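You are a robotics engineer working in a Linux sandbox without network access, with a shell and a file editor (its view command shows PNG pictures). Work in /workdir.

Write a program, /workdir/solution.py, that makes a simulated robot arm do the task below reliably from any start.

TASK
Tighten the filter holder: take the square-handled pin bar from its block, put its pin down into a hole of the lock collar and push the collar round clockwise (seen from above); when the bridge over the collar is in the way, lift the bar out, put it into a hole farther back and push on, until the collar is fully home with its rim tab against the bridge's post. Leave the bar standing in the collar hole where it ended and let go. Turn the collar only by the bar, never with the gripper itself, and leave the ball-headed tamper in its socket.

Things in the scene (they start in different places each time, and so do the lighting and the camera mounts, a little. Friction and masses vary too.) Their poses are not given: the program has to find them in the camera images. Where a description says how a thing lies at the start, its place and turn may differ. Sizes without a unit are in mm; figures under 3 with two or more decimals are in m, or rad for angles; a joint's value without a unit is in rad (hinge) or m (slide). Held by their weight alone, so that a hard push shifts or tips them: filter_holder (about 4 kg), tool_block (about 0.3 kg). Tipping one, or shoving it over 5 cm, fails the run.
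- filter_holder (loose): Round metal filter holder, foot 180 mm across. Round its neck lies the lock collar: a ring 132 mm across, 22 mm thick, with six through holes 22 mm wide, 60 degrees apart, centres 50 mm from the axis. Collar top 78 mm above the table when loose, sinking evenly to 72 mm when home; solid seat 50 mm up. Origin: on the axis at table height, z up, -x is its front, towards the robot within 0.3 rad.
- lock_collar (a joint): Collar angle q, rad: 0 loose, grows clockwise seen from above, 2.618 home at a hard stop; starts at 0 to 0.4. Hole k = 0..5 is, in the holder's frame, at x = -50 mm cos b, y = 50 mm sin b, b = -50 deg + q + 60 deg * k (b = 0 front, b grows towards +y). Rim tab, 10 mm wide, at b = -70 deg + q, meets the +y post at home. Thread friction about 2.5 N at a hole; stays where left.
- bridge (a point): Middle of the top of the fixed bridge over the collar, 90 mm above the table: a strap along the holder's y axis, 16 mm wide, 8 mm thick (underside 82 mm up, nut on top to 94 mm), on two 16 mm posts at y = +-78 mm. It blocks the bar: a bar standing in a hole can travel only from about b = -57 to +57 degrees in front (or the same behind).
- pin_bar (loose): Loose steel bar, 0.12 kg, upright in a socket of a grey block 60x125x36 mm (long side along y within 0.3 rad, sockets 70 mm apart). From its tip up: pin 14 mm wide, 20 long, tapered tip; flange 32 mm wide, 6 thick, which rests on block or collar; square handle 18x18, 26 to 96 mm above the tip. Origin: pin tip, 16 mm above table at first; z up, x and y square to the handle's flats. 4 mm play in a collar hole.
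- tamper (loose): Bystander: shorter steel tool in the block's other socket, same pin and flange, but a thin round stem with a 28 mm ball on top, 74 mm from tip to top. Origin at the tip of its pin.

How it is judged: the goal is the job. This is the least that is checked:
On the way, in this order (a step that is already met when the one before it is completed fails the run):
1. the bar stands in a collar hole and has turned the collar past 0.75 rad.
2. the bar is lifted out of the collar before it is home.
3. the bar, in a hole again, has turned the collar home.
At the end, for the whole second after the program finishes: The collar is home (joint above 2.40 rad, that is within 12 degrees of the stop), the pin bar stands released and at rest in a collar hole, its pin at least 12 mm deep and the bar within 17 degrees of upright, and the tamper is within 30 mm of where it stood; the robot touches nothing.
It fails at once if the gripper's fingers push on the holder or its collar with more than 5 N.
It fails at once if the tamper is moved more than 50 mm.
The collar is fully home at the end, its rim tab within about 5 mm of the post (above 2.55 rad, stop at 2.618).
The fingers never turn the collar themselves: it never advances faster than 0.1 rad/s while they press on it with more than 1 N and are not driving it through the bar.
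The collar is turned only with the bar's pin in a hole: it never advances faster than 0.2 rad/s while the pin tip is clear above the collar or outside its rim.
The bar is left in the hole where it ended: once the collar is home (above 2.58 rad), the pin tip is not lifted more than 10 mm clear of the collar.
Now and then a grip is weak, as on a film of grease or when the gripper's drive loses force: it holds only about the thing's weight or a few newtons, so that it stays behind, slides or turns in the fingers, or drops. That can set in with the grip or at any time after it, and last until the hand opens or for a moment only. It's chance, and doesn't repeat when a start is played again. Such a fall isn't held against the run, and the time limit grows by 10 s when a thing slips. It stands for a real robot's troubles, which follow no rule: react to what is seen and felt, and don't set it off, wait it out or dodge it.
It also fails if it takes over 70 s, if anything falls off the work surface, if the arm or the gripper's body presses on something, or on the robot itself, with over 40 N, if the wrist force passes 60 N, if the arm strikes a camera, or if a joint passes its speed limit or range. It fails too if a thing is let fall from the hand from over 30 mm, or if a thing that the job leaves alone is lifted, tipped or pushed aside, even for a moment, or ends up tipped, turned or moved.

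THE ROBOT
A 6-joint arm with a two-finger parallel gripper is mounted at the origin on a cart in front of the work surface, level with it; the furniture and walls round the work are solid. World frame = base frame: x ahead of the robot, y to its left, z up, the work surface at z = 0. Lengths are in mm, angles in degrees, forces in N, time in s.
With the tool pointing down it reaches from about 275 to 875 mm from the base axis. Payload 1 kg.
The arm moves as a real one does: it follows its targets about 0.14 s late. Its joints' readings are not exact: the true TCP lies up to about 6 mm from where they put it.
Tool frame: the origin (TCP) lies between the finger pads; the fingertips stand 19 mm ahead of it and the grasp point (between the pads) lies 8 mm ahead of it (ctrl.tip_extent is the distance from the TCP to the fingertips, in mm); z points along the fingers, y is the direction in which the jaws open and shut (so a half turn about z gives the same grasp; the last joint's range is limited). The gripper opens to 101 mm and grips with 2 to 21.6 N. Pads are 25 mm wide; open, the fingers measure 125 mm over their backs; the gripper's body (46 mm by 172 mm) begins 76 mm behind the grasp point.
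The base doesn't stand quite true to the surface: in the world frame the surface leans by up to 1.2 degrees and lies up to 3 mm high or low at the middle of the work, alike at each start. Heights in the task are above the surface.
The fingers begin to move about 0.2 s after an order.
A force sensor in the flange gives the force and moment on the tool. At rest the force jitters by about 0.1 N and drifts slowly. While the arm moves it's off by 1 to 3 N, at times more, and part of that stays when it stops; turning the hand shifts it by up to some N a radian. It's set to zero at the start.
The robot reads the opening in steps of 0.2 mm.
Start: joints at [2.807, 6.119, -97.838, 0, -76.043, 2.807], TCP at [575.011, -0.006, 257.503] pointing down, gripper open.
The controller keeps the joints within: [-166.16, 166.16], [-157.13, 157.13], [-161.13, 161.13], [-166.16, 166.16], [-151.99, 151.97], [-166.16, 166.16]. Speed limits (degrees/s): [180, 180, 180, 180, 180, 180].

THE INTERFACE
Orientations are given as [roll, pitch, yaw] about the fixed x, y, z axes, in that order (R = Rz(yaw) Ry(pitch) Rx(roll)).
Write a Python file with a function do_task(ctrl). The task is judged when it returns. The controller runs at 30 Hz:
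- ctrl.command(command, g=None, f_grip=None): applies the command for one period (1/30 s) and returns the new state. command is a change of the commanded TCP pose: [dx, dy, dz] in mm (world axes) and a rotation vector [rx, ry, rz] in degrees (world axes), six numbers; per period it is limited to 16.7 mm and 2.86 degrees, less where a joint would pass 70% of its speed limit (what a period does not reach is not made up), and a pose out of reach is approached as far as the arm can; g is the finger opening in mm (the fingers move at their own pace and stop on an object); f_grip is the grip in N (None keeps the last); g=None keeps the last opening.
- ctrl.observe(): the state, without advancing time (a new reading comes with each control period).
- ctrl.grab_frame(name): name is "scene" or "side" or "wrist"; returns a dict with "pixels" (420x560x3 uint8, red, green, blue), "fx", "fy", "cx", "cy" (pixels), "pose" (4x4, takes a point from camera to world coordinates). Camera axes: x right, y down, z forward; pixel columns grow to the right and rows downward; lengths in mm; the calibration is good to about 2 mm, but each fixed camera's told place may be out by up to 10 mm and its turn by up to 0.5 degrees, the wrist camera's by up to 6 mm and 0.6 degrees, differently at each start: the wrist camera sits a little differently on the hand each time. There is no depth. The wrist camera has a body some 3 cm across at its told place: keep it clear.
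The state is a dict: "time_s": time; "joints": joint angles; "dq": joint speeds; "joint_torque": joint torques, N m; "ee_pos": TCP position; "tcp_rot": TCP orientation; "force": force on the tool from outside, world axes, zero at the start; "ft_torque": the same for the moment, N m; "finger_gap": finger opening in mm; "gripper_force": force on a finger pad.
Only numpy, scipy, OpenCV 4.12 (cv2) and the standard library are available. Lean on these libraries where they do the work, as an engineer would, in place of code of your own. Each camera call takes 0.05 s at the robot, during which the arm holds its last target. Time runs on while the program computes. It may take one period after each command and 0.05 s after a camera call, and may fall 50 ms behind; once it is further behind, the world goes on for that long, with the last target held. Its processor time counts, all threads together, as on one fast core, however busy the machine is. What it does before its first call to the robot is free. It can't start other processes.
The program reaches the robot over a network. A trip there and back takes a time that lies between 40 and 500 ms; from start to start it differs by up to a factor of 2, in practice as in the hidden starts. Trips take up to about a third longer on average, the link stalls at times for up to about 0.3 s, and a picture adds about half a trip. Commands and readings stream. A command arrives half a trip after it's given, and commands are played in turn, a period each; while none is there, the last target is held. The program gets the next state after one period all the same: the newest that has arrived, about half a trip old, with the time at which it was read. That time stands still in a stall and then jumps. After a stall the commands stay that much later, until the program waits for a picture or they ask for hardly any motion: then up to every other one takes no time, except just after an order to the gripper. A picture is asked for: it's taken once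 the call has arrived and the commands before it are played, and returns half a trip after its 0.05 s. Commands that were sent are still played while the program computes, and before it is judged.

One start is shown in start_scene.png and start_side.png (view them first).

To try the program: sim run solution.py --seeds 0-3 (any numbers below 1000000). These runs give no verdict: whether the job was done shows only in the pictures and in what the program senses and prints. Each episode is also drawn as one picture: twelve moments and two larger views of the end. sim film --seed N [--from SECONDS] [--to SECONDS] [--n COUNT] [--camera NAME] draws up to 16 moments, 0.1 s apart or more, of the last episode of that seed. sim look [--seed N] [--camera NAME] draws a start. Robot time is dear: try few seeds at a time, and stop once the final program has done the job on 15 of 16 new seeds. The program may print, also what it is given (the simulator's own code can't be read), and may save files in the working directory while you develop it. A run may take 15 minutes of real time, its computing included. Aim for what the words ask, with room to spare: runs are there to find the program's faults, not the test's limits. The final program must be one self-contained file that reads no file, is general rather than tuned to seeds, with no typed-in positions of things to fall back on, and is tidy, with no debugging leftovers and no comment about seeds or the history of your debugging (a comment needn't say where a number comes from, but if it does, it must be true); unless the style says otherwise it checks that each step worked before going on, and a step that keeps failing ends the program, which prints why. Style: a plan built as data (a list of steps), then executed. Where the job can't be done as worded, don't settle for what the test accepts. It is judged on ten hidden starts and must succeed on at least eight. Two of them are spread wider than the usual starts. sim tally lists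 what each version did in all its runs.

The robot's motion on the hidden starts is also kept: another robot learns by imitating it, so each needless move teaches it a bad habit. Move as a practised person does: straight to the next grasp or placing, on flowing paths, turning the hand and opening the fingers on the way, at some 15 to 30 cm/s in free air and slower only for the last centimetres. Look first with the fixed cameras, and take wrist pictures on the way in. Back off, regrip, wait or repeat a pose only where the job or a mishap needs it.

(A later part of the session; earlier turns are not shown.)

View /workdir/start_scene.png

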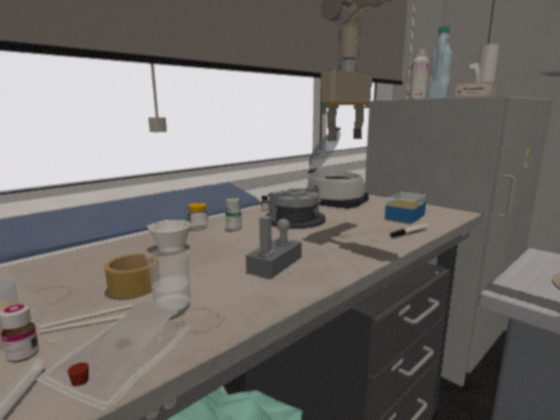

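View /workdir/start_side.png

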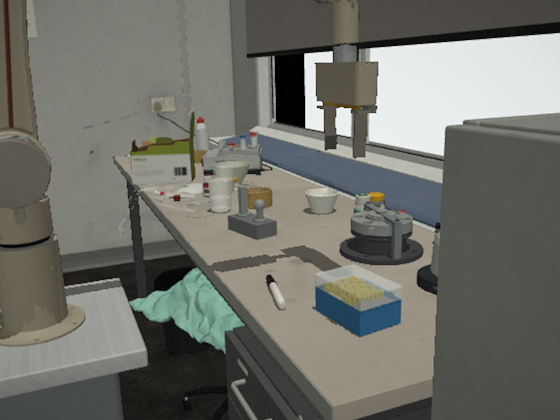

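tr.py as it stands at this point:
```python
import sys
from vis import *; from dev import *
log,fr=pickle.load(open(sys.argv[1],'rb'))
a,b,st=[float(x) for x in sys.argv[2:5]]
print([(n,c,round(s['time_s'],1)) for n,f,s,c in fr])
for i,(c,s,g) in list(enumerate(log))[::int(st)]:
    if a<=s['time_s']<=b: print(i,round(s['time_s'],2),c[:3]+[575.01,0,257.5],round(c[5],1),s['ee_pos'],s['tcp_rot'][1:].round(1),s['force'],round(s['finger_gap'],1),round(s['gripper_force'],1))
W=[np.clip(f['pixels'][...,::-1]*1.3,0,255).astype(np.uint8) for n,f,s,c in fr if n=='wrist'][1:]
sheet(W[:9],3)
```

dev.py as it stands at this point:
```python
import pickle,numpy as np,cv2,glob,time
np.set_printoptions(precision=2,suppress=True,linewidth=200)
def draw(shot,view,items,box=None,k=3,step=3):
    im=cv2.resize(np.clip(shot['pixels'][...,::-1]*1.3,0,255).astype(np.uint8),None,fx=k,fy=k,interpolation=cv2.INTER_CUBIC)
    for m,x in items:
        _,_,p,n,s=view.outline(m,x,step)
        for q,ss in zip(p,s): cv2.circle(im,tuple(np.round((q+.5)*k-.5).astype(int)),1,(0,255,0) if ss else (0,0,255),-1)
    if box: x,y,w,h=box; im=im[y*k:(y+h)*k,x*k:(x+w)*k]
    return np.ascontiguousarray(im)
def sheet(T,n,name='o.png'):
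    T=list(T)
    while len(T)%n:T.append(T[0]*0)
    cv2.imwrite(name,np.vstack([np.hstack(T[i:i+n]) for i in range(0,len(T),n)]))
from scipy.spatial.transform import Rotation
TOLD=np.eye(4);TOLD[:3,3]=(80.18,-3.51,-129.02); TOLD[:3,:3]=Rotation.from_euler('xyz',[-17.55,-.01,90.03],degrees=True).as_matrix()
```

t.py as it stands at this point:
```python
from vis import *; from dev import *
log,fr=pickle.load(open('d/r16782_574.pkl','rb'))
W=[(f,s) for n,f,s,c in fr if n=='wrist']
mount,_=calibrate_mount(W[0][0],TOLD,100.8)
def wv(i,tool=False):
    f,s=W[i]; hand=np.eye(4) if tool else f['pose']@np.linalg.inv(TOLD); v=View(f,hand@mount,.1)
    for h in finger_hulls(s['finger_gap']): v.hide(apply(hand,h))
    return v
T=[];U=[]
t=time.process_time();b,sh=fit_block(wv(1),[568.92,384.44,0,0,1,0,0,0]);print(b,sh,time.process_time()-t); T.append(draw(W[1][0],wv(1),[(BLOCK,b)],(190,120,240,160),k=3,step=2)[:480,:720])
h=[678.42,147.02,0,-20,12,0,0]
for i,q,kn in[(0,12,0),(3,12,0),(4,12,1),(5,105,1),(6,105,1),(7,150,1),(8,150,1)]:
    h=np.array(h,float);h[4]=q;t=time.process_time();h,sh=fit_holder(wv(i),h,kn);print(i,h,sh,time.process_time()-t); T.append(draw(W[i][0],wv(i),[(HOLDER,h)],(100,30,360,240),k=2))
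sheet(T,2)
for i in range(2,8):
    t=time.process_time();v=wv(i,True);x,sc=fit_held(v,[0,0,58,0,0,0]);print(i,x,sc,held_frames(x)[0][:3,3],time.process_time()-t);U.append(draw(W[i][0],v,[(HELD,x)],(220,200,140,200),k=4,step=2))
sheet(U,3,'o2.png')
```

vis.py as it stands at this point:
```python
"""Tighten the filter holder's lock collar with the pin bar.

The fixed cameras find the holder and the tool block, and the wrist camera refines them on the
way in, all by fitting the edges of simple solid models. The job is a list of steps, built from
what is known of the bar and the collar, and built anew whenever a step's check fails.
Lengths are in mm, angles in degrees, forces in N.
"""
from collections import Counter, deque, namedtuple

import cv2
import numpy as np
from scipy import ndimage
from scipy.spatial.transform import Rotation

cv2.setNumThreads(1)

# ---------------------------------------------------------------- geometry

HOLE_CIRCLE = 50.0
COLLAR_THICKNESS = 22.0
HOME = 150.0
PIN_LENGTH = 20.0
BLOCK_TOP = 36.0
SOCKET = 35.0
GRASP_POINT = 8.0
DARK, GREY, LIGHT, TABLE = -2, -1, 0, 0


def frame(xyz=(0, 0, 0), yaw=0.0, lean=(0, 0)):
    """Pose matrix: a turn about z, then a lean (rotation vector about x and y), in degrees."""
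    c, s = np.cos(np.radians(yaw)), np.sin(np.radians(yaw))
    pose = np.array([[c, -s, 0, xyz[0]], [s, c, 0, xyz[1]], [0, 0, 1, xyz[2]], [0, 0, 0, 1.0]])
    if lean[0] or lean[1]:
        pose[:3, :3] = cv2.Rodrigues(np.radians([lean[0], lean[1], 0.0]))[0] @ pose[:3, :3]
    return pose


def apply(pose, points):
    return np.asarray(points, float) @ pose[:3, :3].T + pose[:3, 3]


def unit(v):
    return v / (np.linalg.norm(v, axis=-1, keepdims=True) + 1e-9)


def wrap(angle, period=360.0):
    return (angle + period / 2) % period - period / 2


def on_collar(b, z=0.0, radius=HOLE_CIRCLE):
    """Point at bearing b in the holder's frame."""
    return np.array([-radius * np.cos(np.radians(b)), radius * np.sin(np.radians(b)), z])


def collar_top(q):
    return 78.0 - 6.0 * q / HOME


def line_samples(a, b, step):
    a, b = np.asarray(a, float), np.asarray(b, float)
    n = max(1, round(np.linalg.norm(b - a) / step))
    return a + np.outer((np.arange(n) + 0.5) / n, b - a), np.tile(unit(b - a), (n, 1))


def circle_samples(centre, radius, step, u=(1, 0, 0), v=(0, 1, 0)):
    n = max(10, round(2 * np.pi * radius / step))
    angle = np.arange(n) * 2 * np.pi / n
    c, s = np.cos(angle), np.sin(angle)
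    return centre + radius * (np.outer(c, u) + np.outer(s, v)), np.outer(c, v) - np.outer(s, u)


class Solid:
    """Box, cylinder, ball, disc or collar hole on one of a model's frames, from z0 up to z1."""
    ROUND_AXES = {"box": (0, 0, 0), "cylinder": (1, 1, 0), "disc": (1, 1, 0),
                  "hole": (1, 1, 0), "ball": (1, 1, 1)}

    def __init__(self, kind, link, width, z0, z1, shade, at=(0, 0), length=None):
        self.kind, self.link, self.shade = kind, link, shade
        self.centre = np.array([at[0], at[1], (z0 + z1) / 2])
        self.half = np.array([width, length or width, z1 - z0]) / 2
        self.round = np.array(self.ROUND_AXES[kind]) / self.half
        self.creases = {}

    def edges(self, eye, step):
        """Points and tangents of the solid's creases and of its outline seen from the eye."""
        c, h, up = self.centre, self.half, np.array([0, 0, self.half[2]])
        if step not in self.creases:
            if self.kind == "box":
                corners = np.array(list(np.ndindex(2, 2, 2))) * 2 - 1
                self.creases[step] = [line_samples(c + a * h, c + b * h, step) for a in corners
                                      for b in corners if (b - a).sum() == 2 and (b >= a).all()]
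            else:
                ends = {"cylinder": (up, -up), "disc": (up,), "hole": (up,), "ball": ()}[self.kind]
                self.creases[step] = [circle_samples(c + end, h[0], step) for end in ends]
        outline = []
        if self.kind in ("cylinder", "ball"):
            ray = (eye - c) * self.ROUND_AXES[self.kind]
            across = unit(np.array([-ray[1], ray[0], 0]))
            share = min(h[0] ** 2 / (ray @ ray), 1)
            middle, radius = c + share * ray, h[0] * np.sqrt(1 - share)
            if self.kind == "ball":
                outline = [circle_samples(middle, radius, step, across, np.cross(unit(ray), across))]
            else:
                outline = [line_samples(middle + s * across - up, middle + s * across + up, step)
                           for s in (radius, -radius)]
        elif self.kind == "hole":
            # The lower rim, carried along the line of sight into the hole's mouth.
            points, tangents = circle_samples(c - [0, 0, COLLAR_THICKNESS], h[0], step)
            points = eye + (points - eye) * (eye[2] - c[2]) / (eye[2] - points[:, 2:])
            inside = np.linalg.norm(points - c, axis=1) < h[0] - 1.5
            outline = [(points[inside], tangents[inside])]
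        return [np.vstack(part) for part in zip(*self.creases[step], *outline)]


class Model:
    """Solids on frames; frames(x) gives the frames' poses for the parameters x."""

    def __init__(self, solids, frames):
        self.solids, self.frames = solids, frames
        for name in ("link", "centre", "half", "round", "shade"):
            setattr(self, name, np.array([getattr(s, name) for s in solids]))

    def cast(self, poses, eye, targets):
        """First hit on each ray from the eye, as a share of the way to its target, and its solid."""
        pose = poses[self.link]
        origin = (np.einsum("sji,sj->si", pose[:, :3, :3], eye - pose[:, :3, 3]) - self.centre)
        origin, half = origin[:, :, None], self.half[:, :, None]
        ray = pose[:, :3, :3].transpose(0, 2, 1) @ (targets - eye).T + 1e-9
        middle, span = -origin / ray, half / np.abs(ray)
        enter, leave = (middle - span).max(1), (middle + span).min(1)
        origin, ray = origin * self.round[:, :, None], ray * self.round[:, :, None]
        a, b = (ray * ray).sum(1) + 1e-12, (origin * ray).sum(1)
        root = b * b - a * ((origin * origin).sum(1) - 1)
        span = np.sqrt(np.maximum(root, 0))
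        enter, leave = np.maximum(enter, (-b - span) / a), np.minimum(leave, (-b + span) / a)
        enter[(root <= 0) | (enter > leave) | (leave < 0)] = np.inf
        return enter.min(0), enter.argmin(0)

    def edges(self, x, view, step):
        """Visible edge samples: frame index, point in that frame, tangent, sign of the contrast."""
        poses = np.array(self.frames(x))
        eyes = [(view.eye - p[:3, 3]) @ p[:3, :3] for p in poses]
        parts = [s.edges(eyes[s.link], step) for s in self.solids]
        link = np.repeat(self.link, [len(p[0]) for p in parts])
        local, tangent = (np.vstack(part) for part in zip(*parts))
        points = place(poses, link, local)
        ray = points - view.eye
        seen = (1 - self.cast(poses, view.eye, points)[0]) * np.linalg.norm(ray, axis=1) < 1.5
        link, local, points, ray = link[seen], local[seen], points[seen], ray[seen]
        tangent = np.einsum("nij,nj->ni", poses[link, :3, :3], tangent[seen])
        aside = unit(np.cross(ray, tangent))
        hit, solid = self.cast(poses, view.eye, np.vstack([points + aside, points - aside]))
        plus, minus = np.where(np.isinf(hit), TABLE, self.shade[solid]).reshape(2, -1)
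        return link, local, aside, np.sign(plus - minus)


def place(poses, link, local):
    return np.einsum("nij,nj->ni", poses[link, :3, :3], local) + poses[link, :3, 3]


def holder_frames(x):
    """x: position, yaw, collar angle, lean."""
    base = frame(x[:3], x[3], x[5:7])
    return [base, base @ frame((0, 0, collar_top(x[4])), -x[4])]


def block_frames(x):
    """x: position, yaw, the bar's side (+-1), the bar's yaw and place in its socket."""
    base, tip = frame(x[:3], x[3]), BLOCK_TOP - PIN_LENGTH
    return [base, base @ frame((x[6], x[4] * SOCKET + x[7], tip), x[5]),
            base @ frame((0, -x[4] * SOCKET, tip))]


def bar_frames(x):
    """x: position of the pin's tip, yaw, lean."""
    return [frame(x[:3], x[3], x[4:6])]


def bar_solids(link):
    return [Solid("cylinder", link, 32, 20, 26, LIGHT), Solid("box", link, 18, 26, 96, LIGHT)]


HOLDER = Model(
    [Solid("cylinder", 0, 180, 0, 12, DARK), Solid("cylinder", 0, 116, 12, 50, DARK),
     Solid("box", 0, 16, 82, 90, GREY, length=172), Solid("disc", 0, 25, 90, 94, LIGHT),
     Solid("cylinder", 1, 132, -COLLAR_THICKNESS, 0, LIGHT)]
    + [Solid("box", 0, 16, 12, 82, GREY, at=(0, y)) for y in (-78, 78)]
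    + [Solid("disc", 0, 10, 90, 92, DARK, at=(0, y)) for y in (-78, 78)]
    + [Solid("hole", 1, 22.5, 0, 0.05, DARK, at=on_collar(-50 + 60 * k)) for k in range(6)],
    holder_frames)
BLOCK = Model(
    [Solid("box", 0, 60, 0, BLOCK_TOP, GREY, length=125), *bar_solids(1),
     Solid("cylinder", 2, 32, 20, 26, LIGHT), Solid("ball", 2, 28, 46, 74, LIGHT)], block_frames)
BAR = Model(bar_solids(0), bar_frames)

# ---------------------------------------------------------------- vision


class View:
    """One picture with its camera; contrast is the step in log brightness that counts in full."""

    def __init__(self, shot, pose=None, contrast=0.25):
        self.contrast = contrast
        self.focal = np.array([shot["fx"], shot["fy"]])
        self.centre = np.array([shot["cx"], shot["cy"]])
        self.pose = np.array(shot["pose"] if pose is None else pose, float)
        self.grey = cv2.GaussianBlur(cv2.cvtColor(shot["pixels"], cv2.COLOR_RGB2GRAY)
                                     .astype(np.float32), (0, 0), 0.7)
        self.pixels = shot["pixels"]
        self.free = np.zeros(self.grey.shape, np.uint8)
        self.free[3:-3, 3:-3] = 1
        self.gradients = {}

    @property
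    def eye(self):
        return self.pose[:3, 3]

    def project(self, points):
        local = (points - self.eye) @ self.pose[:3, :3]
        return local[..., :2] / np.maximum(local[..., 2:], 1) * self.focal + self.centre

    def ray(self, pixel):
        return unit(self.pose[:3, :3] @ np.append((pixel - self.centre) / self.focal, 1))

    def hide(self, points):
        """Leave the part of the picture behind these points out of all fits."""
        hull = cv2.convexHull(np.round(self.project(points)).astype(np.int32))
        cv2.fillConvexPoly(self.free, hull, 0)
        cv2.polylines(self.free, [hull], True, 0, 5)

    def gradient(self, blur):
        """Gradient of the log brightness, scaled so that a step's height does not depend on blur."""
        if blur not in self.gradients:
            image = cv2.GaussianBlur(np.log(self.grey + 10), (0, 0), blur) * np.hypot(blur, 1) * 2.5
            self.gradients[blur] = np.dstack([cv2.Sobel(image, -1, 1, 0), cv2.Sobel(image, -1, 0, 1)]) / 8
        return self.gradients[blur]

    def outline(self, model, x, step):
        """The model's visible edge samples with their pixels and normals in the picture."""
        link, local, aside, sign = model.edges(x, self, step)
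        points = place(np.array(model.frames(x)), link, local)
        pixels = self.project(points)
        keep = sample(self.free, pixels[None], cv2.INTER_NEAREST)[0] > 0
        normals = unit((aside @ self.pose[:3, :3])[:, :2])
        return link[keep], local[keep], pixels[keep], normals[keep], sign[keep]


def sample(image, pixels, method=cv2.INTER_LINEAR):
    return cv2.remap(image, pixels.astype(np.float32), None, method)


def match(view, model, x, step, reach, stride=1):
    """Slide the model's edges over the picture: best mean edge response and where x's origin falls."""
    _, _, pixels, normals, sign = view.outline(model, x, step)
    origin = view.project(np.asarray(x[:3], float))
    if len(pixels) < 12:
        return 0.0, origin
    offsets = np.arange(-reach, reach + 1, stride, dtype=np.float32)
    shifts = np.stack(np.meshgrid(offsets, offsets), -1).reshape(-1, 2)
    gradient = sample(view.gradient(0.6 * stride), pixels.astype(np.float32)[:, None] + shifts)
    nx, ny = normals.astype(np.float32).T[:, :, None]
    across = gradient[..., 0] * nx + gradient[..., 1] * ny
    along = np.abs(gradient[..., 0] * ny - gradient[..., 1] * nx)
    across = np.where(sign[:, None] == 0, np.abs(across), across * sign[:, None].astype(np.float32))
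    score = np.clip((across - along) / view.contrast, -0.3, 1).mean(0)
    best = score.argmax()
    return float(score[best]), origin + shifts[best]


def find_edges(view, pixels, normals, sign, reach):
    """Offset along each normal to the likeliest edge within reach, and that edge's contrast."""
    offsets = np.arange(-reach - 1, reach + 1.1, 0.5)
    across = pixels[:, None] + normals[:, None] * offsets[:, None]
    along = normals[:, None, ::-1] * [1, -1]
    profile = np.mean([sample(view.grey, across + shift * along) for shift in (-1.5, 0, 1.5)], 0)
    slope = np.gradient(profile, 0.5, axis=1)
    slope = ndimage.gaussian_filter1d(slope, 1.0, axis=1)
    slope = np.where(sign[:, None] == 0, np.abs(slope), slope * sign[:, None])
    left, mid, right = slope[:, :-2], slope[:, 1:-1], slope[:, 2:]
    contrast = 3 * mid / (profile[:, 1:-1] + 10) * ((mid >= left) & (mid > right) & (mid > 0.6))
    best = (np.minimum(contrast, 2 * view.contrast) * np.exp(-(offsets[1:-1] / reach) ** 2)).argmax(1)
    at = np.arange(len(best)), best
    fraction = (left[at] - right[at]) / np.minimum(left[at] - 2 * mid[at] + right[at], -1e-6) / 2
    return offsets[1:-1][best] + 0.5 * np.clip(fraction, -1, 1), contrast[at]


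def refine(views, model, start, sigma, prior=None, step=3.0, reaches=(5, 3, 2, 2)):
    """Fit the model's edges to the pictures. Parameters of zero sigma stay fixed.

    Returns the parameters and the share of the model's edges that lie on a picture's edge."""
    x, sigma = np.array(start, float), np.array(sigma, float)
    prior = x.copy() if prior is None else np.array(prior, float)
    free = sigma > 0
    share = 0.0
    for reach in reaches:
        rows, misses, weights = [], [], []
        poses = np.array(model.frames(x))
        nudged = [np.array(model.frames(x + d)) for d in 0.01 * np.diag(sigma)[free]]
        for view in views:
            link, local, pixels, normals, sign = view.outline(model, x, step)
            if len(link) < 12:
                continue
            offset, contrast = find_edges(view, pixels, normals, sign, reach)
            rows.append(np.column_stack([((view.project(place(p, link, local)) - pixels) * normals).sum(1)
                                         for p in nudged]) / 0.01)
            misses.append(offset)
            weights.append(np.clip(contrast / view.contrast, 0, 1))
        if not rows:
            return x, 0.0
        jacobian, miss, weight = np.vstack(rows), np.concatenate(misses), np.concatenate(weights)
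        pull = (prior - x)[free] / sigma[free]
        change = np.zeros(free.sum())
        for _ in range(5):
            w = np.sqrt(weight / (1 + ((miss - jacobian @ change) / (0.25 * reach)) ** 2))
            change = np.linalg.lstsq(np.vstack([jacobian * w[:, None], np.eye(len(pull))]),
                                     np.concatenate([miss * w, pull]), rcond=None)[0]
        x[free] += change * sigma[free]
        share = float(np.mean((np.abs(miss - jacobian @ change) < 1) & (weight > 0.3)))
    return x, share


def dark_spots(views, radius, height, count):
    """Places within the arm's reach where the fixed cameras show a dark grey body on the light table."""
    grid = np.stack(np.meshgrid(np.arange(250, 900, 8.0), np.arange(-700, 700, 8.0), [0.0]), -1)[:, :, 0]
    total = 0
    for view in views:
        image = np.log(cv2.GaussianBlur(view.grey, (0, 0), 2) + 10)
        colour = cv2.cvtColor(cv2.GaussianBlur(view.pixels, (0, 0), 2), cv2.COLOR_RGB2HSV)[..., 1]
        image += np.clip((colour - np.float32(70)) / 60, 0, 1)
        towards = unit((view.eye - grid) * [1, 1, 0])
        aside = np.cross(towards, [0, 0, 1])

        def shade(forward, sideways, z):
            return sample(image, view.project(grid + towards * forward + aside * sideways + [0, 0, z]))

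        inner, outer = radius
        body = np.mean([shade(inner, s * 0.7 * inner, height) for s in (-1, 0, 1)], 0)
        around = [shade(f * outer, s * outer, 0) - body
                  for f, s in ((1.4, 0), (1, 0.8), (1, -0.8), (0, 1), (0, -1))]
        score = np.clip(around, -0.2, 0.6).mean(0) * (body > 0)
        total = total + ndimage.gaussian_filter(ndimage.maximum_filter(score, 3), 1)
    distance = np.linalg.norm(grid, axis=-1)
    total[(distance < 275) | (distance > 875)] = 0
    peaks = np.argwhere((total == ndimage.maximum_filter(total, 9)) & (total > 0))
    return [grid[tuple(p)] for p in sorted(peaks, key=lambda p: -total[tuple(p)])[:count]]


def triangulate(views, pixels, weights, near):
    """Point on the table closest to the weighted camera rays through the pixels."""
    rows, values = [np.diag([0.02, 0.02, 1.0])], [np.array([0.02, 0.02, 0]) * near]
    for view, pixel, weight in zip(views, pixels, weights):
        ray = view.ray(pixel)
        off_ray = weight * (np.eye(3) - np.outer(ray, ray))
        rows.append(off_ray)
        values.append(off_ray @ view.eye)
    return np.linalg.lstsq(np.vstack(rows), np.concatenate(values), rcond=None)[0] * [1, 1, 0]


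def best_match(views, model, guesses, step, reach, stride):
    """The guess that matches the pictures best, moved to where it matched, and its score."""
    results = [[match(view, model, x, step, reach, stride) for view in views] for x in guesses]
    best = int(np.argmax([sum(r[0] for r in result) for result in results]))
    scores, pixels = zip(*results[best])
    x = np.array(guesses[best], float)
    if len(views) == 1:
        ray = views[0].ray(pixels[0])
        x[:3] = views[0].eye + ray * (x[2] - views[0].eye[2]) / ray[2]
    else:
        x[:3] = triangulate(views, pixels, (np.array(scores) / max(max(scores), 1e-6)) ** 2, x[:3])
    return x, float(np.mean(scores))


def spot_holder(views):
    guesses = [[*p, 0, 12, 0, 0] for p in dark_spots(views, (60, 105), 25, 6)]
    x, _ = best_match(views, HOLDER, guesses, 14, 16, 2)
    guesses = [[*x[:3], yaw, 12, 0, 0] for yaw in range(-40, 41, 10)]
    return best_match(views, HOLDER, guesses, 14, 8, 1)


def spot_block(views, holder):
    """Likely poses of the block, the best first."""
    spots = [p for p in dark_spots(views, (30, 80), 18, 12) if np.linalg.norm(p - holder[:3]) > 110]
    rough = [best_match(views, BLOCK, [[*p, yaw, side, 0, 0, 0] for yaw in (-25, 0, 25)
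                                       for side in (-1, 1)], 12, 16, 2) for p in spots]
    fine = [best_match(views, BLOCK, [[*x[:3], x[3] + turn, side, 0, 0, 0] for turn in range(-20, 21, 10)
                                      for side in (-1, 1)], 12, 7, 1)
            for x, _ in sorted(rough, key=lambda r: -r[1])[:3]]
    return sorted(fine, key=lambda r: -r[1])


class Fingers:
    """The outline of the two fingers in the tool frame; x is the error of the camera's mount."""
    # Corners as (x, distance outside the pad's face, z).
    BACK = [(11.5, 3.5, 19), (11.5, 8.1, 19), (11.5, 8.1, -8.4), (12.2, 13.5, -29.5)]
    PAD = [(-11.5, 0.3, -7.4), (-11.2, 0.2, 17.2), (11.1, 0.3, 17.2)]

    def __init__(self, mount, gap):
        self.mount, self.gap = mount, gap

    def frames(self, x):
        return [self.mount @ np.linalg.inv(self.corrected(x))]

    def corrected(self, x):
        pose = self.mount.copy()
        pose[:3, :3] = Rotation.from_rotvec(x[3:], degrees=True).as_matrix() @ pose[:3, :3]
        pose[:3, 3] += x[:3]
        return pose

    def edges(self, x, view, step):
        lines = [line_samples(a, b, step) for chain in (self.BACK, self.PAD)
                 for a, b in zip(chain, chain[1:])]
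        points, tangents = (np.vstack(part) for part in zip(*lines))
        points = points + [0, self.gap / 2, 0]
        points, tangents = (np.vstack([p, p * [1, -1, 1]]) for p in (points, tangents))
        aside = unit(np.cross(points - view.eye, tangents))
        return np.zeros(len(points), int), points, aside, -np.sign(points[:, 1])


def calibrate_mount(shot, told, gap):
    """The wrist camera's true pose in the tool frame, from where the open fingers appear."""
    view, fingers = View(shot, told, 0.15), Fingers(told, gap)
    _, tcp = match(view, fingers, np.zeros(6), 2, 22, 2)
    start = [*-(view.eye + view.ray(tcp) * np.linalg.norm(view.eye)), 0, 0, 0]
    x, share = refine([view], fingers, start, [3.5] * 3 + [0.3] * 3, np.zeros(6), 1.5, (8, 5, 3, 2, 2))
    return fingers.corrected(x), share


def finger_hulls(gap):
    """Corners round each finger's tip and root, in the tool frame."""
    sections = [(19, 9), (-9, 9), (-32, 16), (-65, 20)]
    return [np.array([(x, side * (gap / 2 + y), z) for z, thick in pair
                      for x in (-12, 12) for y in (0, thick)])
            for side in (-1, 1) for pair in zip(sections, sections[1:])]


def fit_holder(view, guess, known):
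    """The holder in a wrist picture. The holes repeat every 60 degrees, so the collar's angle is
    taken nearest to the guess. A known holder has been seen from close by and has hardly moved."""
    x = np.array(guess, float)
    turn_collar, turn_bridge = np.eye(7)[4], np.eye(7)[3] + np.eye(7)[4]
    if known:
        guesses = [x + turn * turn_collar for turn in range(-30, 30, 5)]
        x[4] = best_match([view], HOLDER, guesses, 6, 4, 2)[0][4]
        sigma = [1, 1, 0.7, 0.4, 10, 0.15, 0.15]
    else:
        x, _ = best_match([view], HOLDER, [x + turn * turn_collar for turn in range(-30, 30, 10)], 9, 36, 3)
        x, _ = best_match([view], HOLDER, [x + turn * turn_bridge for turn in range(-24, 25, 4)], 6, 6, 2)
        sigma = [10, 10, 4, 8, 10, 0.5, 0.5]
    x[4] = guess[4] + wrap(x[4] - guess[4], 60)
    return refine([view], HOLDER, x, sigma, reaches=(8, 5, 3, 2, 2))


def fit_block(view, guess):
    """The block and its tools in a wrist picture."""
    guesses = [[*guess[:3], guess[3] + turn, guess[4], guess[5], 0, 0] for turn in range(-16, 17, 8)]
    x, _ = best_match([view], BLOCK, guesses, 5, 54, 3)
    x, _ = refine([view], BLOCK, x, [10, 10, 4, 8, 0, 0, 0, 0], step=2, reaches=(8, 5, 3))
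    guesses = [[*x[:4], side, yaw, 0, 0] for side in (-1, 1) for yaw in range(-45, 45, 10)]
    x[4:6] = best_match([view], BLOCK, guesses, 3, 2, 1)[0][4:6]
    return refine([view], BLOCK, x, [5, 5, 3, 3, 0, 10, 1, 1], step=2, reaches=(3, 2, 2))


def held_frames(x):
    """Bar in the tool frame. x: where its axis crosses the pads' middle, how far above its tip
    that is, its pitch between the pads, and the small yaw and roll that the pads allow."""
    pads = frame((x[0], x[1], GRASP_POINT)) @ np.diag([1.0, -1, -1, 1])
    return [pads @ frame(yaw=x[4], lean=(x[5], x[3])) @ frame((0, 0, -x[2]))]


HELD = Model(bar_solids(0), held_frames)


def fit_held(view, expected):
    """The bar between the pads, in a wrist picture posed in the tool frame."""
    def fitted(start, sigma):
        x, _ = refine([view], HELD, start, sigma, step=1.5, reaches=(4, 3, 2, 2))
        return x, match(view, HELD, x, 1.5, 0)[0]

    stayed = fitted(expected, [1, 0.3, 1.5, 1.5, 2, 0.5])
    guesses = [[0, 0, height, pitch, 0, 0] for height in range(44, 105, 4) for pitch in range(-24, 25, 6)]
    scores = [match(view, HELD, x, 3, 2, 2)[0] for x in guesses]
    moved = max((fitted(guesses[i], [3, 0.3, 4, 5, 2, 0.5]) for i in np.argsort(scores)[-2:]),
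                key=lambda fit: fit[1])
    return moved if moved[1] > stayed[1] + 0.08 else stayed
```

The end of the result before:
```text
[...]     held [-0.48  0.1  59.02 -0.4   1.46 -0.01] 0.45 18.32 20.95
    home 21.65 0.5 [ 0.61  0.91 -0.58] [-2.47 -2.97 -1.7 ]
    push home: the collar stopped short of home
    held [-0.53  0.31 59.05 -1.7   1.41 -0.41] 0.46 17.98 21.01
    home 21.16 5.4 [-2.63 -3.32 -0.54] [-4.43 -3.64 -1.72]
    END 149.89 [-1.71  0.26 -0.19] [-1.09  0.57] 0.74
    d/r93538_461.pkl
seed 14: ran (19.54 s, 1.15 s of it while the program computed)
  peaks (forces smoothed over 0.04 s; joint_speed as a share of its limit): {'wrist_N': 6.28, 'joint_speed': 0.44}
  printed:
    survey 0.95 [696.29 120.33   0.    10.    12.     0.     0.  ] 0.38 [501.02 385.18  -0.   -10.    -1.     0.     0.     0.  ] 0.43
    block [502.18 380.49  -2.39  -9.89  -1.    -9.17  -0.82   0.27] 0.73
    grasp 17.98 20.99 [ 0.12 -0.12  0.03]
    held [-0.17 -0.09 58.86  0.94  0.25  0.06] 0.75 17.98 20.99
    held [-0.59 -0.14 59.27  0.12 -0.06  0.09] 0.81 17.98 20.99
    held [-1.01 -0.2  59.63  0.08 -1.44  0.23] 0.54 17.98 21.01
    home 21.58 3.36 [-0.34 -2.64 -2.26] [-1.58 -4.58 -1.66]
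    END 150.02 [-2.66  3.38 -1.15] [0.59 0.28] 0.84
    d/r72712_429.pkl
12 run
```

```bash
cd /workdir; grep -A22 -E "^seed (11|13):" out.txt | grep -E "holder \["; python3 tr.py d/r70450_148.pkl 4.5 9 2; python3 - <<'E'
from dev import *
log,fr=pickle.load(open('d/r70450_148.pkl','rb'))
sheet([f['pixels'][...,::-1] for n,f,s,c in fr[-3:]],3)
E
```

View /workdir/o.png

```text
    holder [640.91  57.25   0.96 -15.74  11.66  -0.33   0.26] 0.71
    holder [641.48  55.47   0.53 -15.57  11.96  -1.14   0.33] 0.78
    holder [641.76  56.55   1.74 -15.59  94.44  -0.85   0.37] 0.66
    holder [641.72  56.95   1.3  -15.87 147.33  -0.57   0.31] 0.67
    holder [634.98 119.1    0.26  -8.05   2.41  -0.24  -0.21] 0.78
    holder [634.81 118.07   0.53  -7.86   2.82  -0.75  -0.03] 0.85
    holder [635.23 118.01   0.56  -7.93  95.98  -0.5   -0.04] 0.78
    holder [635.11 118.27   0.65  -7.95 148.15  -0.3   -0.05] 0.72
[('scene', 0, 0.2), ('side', 0, 0.6), ('wrist', 0, 0.9), ('wrist', 45, 3.2), ('scene', 148, 7.2), ('side', 148, 7.5), ('wrist', 148, 7.8)]
78 4.52 [508.96 292.21  79.48] -12.2 [510.2  292.95 117.33] [ -0.1 -12.2] [-0.43  1.95  0.02] 48.0 0.0
80 4.57 [508.96 292.21  79.37] -12.2 [508.81 292.08 109.2 ] [  0.  -12.2] [-0.71  2.73 -0.96] 48.0 0.0
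82 4.65 [508.96 292.21  79.37] -12.2 [507.99 291.58  98.3 ] [  0.1 -12.2] [ 0.67  1.02 -0.56] 48.0 0.0
84 4.72 [508.96 292.21  79.37] -12.2 [508.41 291.79  91.65] [  0.1 -12.2] [ 0.32  0.97 -0.29] 48.0 0.0
86 4.77 [508.96 292.21  79.37] -12.2 [508.6  291.92  88.78] [  0.1 -12.2] [0.17 0.16 0.51] 48.0 0.0
88 4.84 [508.96 292.21  79.37] -12.2 [508.78 292.04  84.68] [  0.  -12.2] [0.07 1.47 0.81] 48.0 0.0
90 4.89 [508.96 292.21  79.37] -12.2 [508.86 292.08  82.7 ] [  0.  -12.2] [0.1 1.7 0. ] 48.0 0.0
92 4.99 [508.96 292.21  79.37] -12.2 [508.99 292.17  80.51] [  0.  -12.2] [-0.28  1.25 -0.19] 48.0 0.0
94 5.04 [508.96 292.21  79.37] -12.2 [509.11 292.24  80.15] [ -0.  -12.2] [-0.28  1.42 -0.4 ] 48.0 0.0
96 5.12 [508.96 292.21  79.37] -12.2 [509.33 292.37  80.08] [ -0.  -12.2] [-0.37  1.57 -0.32] 47.0 0.0
98 5.19 [508.96 292.21  79.37] -12.2 [509.36 292.43  80.05] [ -0.1 -12.2] [-0.28  1.46 -0.18] 40.3 0.0
100 5.25 [508.96 292.21  79.37] -12.2 [509.28 292.38  79.93] [ -0.  -12.2] [-0.22  1.39 -0.24] 32.5 0.0
102 5.33 [508.96 292.21  79.37] -12.2 [509.16 292.32  79.76] [ -0.  -12.2] [-0.32  1.39 -0.06] 21.9 0.0
104 5.38 [508.96 292.21  79.37] -12.2 [509.15 292.3   79.74] [ -0.  -12.2] [-0.6   1.78  0.09] 17.8 21.0
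106 5.44 [508.96 292.21  79.42] -12.2 [509.13 292.31  79.74] [ -0.  -12.2] [-0.57  1.44  0.1 ] 17.8 21.0
108 5.52 [508.96 292.21  80.27] -12.2 [509.14 292.31  79.73] [ -0.  -12.2] [-0.21  1.56  0.34] 17.8 21.0
110 5.59 [508.96 292.21  83.37] -12.2 [509.15 292.28  79.74] [ -0.  -12.2] [-0.08  1.57  0.46] 18.0 6.6
112 5.65 [508.96 292.21  90.01] -12.2 [509.15 292.29  79.67] [ -0.  -12.2] [-0.03  1.48  0.02] 18.0 3.1
114 5.71 [508.96 292.21 100.66] -12.2 [509.08 292.28  79.5 ] [ -0.  -12.2] [-0.09  1.54  0.32] 18.0 2.9
116 5.78 [508.96 292.21 114.47] -12.2 [509.07 292.29  79.48] [ -0.  -12.2] [-0.32  1.46  0.18] 18.0 2.9
118 5.85 [508.96 292.21 130.14] -12.2 [508.64 292.05  79.6 ] [  0.  -12.2] [-0.13  1.61 -0.66] 18.0 2.9
120 5.91 [509.18 291.77 146.11] -12.1 [507.09 291.08  80.81] [  0.2 -12.2] [-0.74  1.25 -1.3 ] 18.0 2.9
122 5.99 [510.53 289.07 160.34] -11.9 [505.97 290.45  87.44] [  0.4 -12.2] [-0.31  0.83 -1.84] 18.0 2.9
124 6.05 [513.95 282.27 171.35] -11.2 [506.4  290.53  96.77] [  0.3 -12.2] [ 0.4   0.97 -2.32] 18.0 2.9
126 6.12 [519.42 271.37 179.12] -10.1 [507.64 291.24 110.8 ] [  0.2 -12.2] [-0.64  0.73 -2.04] 18.0 2.9
128 6.19 [526.06 258.14 184.9 ] -8.8 [508.46 292.01 128.32] [  0.1 -12.2] [-1.36  1.87 -0.48] 17.7 2.6
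130 6.26 [533.04 244.23 189.33] -7.5 [509.28 291.97 144.02] [ -0. -12.] [-0.91  1.57 -0.3 ] 4.6 0.0
132 6.33 [539.62 231.12 193.4 ] -6.2 [511.28 289.51 158.52] [ -0.1 -11.5] [-1.65  1.93 -0.64] 1.2 0.0
134 6.38 [544.59 221.23 199.99] -5.2 [513.86 285.15 167.61] [ -0.2 -11. ] [-0.55  2.05 -0.4 ] 0.5 0.0
136 6.41 [547.2  216.03 211.43] -4.7 [516.02 281.01 172.59] [ -0.2 -10.6] [ 1.15  1.99 -0.31] 0.5 0.0
138 6.47 [547.94 214.56 227.08] -4.5 [520.42 271.75 179.46] [-0.2 -9.7] [-1.43  0.21 -1.46] 0.5 0.0
140 6.58 [547.98 214.47 242.83] -4.5 [531.13 249.17 188.83] [-0.1 -7.7] [-0.88  1.72 -0.85] 0.5 0.0
142 6.65 [547.98 214.47 254.4 ] -4.5 [536.96 236.27 193.28] [-0.  -6.6] [ 0.14  0.25 -0.45] 1.0 0.0
144 6.7 [547.98 214.47 260.33] -4.5 [540.26 228.01 197.43] [ 0.1 -6. ] [ 0.6  -0.48 -1.66] 5.3 0.0
146 6.79 [547.98 214.47 261.98] -4.5 [543.86 218.61 210.46] [ 0.2 -5.2] [-0.71  0.45 -3.25] 17.2 0.0
```

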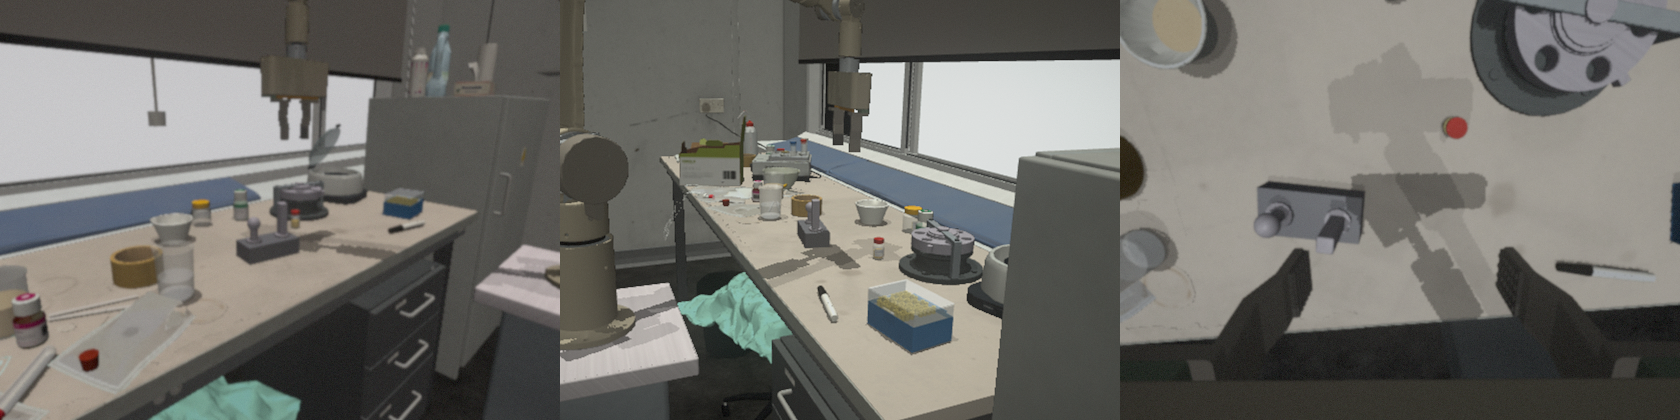

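```bash
cd /workdir; cat > scan.py <<'E'
from dev import *
import sys
for p in sys.argv[1:]:
    log,fr=pickle.load(open(p,'rb'))
    on=False;ev=[]
    for i,(c,s,g) in enumerate(log):
        if g!=0: on=False
        elif s['gripper_force']>18: on=True
        elif on: ev.append((round(s['time_s'],1),round(s['gripper_force'],1),round(s['finger_gap'],1)))
    if ev: print(p,len(ev),ev[::max(1,len(ev)//8)])
E
python3 scan.py d/r*.pkl
cat > t.py <<'E'
from vis import *; from dev import *
T=[]
for p,b in[('d/r95588_416.pkl',[583.45,308.78,-1.84,-2.05,1,-1.01,-0.6,0.22]),('d/r907_450.pkl',[497.84,390.52,-2.61,17.05,1,-4.78,-1.04,0.56]),('d/r93538_461.pkl',[473.9,423.82,-3.64,9.24,-1,4.19,-0.79,0.17])]:
    log,fr=pickle.load(open(p,'rb'))
    W=[(f,s) for n,f,s,c in fr if n=='wrist']
    mount,_=calibrate_mount(W[0][0],TOLD,100.8); f=W[1][0]; v=View(f,f['pose']@np.linalg.inv(TOLD)@mount,.1)
    u=v.project(block_frames(b)[1][:3,3]+[0,0,50]).astype(int)
    T+=[draw(f,v,m,(u[0]-45,u[1]-45,90,90),k=7,step=2) for m in([],[(BLOCK,b)])]
sheet(T[::2]+T[1::2],3)
E
python3 t.py
```

View /workdir/o.png

```text
d/r70450_148.pkl 20 [(5.6, 6.6, 18.0), (5.7, 3.1, 18.0), (5.7, 2.9, 18.0), (5.8, 2.9, 18.0), (5.8, 2.9, 18.0), (5.9, 2.9, 18.0), (6.0, 2.9, 18.0), (6.0, 2.9, 18.0), (6.1, 2.9, 18.0), (6.2, 2.6, 17.7)]
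```

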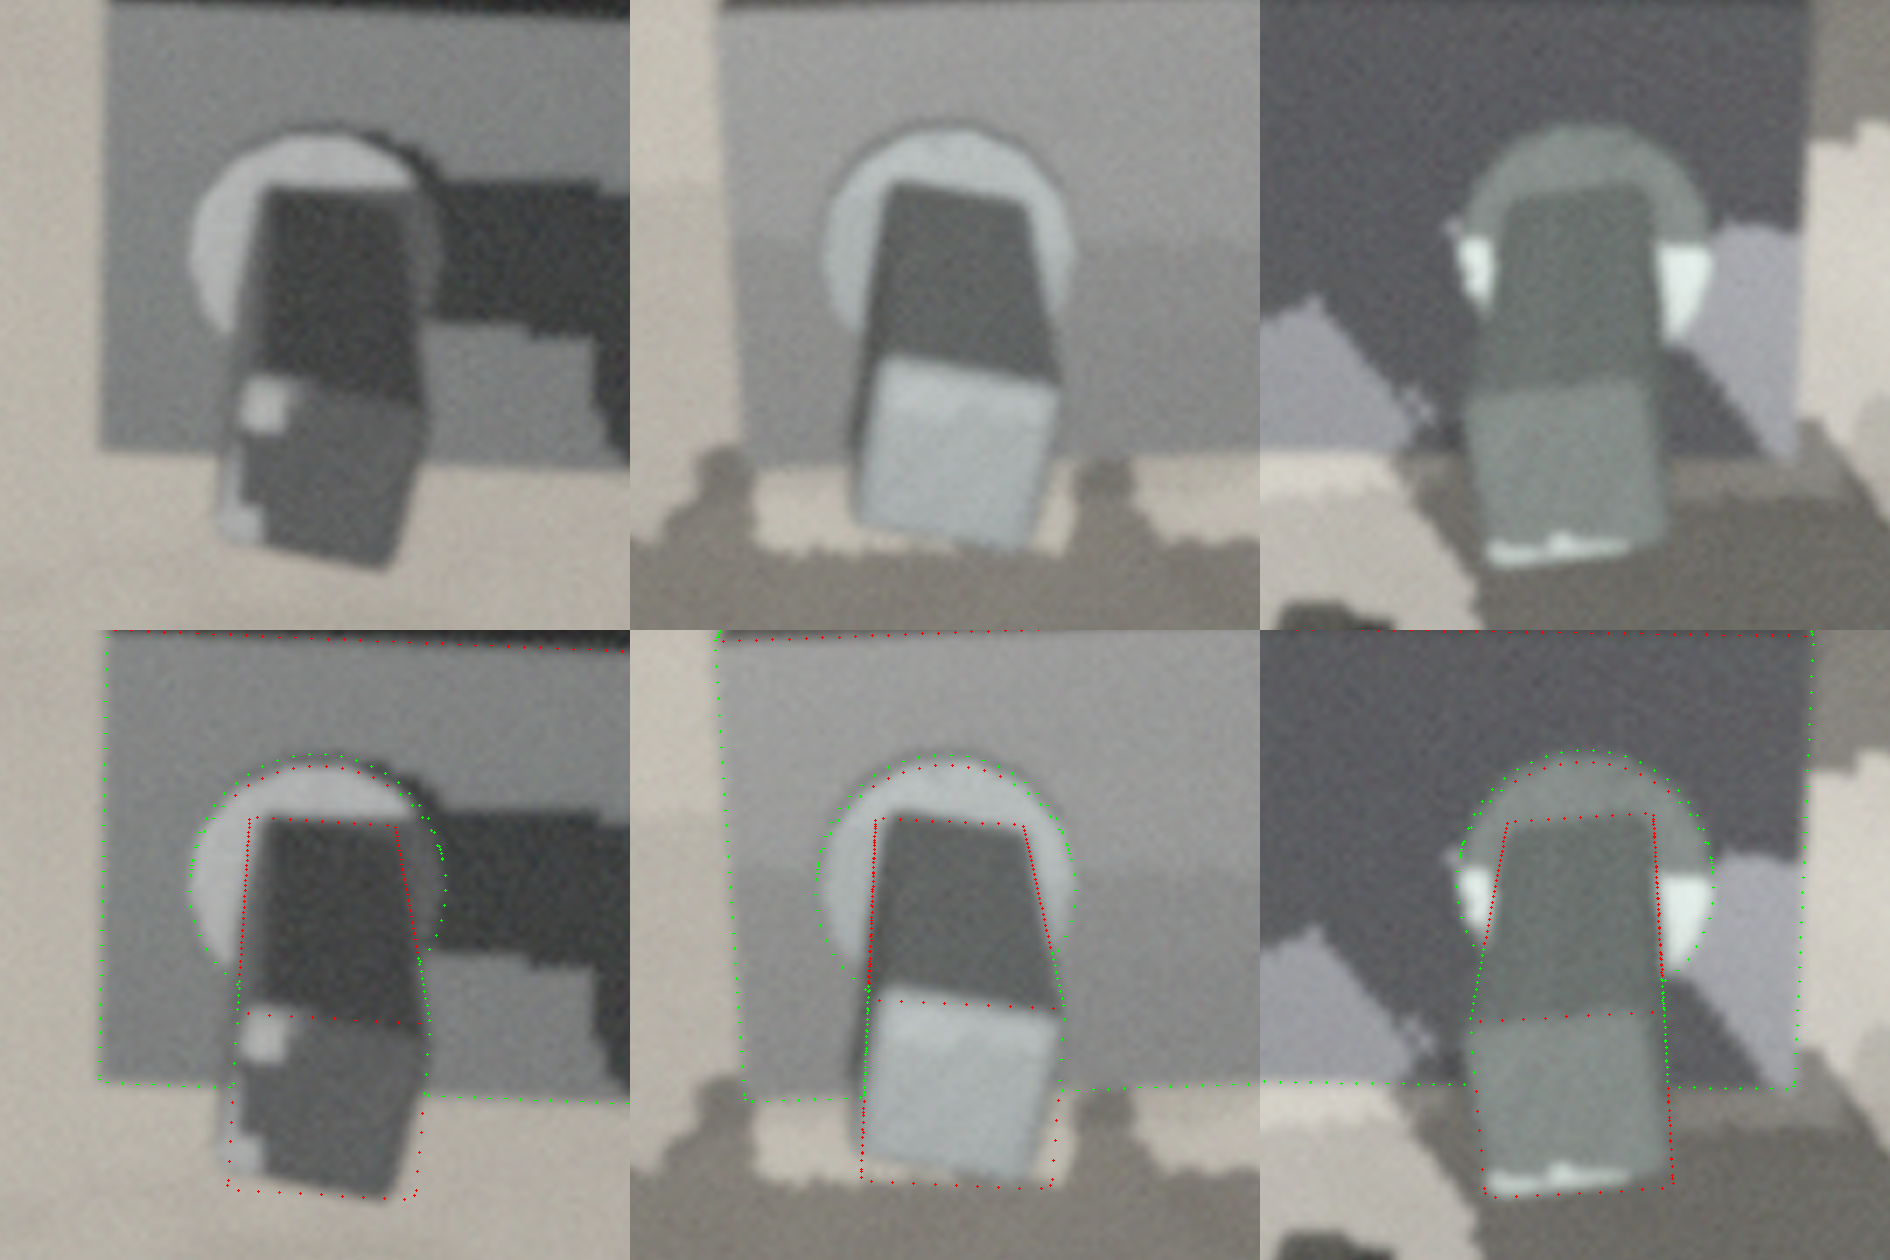

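```bash
cd /workdir; python3 - <<'E'
s=open('vis.py').read()
a=s.index('def fit_block'); b=s.index('def held_frames')
s=s[:a]+'''def fit_block(view, guess):
    """The block in a wrist picture, and the side on which the tamper does not stand."""
    guesses = [[*guess[:3], guess[3] + turn, guess[4]] for turn in range(-16, 17, 8)]
    x, _ = best_match([view], BLOCK, guesses, 5, 54, 3)
    x, _ = refine([view], BLOCK, x, [10, 10, 4, 8, 0], step=2, reaches=(8, 5, 3))
    x[4] = best_match([view], BLOCK, [[*x[:4], side] for side in (-1, 1)], 3, 2, 1)[0][4]
    return refine([view], BLOCK, x, [5, 5, 3, 3, 0], step=2, reaches=(3, 2))


def fit_standing(view, tip, reach):
    """The bar standing free with its tip near a point, and how well its edges match."""
    x, _ = best_match([view], BAR, [[*tip, yaw, 0, 0] for yaw in range(-45, 45, 5)], 2, reach, 1)
    x, _ = refine([view], BAR, x, [2, 2, 1.5, 8, 1, 1], step=1.5, reaches=(3, 2, 2, 2))
    return x, match(view, BAR, x, 1.5, 0)[0]


'''+s[b:]
s=s.replace('''(+-1), the bar's yaw and place in its socket."""
    base, tip = frame(x[:3], x[3]), BLOCK_TOP - PIN_LENGTH
    return [base, base @ frame((x[6], x[4] * SOCKET + x[7], tip), x[5]),
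            base @ frame((0, -x[4] * SOCKET, tip))]''','''(+-1)."""
    base = frame(x[:3], x[3])
    return [base] + [base @ frame((0, side * SOCKET, BLOCK_TOP - PIN_LENGTH)) for side in (x[4], -x[4])]''')
s=s.replace("yaw, side, 0, 0, 0]","yaw, side]").replace("turn, side, 0, 0, 0]","turn, side]")
open('vis.py','w').write(s)
E
cat > t.py <<'E'
from vis import *; from dev import *
T=[]
for p in sorted(glob.glob('d/r*.pkl')):
    log,fr=pickle.load(open(p,'rb'))
    V=[View(f) for n,f,s,c in fr[:2]]; h,_=spot_holder(V); b,_=spot_block(V,h)[0]
    W=[(f,s) for n,f,s,c in fr if n=='wrist']
    mount,_=calibrate_mount(W[0][0],TOLD,100.8); f=W[1][0]; v=View(f,f['pose']@np.linalg.inv(TOLD)@mount,.1)
    b,sh=fit_block(v,b); tip=block_frames(b)[1][:3,3]; x,sc=fit_standing(v,tip,4); _,sc2=fit_standing(v,block_frames(b)[2][:3,3],4)
    s=[s for c,s,g in log if s['gripper_force']>20][3]
    print(p,b,round(sh,2),x[:3]-tip,x[3:],round(sc,2),round(sc2,2),'gripyaw',s['tcp_rot'][2].round(1),round(s['finger_gap'],1))
    u=v.project(tip+[0,0,50]).astype(int)
    T+=[draw(f,v,[(BAR,x)],(u[0]-35,u[1]-45,70,90),k=4,step=2)]
sheet(T,6)
E
OMP_NUM_THREADS=1 python3 t.py
```

View /workdir/o.png

```text
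d/r16782_432.pkl [573.31 393.02  -2.58   2.9    1.  ] 0.65 [-1.18  0.39 -1.86] [-11.04  -0.07   0.37] 0.7 0.4 gripyaw -10.7 18.0
d/r16782_574.pkl [573.05 392.65  -2.72   2.95   1.  ] 0.77 [-1.82  0.06 -3.29] [-12.39  -0.05   0.4 ] 0.7 0.45 gripyaw -4.9 18.5
d/r2479_447.pkl [421.18 425.16  -4.71   2.16   1.  ] 0.81 [-1.55  0.19 -2.24] [ 0.72 -0.11  0.33] 0.67 0.28 gripyaw 1.0 18.0
d/r28006_425.pkl [643.38 259.75  -0.41 -18.28   1.  ] 0.7 [-1.88  0.33 -2.39] [-9.25 -0.06  0.43] 0.87 0.55 gripyaw -9.0 17.8
d/r46862_440.pkl [492.84 302.94  -2.31  -4.97  -1.  ] 0.79 [-0.94  0.05  0.07] [-7.64 -0.22  0.45] 0.83 0.5 gripyaw -8.0 18.0
d/r56566_412.pkl [492.13 212.83  -1.67 -26.6    1.  ] 0.75 [-1.63  1.26 -2.88] [-33.2   -0.02   0.23] 0.87 0.47 gripyaw -33.1 17.8
d/r69423_411.pkl [497.54 277.89  -1.18 -23.34  -1.  ] 0.8 [-1.36  1.05 -1.06] [-23.81   0.65   0.37] 0.83 0.47 gripyaw -22.7 17.8
d/r69423_418.pkl [497.56 277.93  -1.19 -23.38  -1.  ] 0.79 [-1.25  1.17 -1.25] [-24.52   0.68   0.19] 0.81 0.48 gripyaw -23.6 17.8
d/r70450_148.pkl [516.32 326.3   -2.45 -11.02  -1.  ] 0.8 [-1.5   0.11 -1.95] [-11.2   -0.18   0.24] 0.83 0.45 gripyaw -12.2 17.8
d/r7134_437.pkl [386.85 421.86  -3.8    8.3   -1.  ] 0.8 [-1.74 -0.72 -3.11] [ 9.63 -0.44  0.16] 0.83 0.43 gripyaw 9.2 18.0
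d/r72712_429.pkl [502.22 380.28  -1.99  -9.96  -1.  ] 0.72 [-1.77  0.59 -1.51] [-18.58  -0.06   0.8 ] 0.67 0.37 gripyaw -19.1 18.0
d/r76079_435.pkl [505.35 416.84  -2.9  -23.75   1.  ] 0.69 [-1.59  0.66 -1.51] [-28.15  -0.21   0.65] 0.95 0.51 gripyaw -28.0 18.0
d/r79672_411.pkl [620.3  315.66  -1.14  -0.67  -1.  ] 0.78 [-1.62  0.07 -2.76] [-5.   -0.22  0.37] 0.83 0.31 gripyaw -5.7 18.0
d/r84877_400.pkl [376.24 249.7   -3.83   8.75  -1.  ] 0.75 [-1.42 -0.27 -1.8 ] [ 2.12 -0.81  0.35] 0.94 0.42 gripyaw 0.5 18.0
d/r907_450.pkl [497.81 390.57  -2.37  17.14   1.  ] 0.7 [-2.01 -1.07 -0.77] [10.5  -1.39  0.63] 0.88 0.44 gripyaw 12.3 18.8
d/r93538_461.pkl [473.76 424.04  -3.86   9.2   -1.  ] 0.79 [-1.43 -0.3  -1.38] [11.6  -0.28  0.08] 0.8 0.36 gripyaw 13.4 18.5
d/r95588_416.pkl [583.42 308.87  -1.74  -1.97   1.  ] 0.75 [-1.15 -0.33 -0.35] [-8.59 -1.14  0.67] 0.85 0.45 gripyaw -3.1 19.1
```

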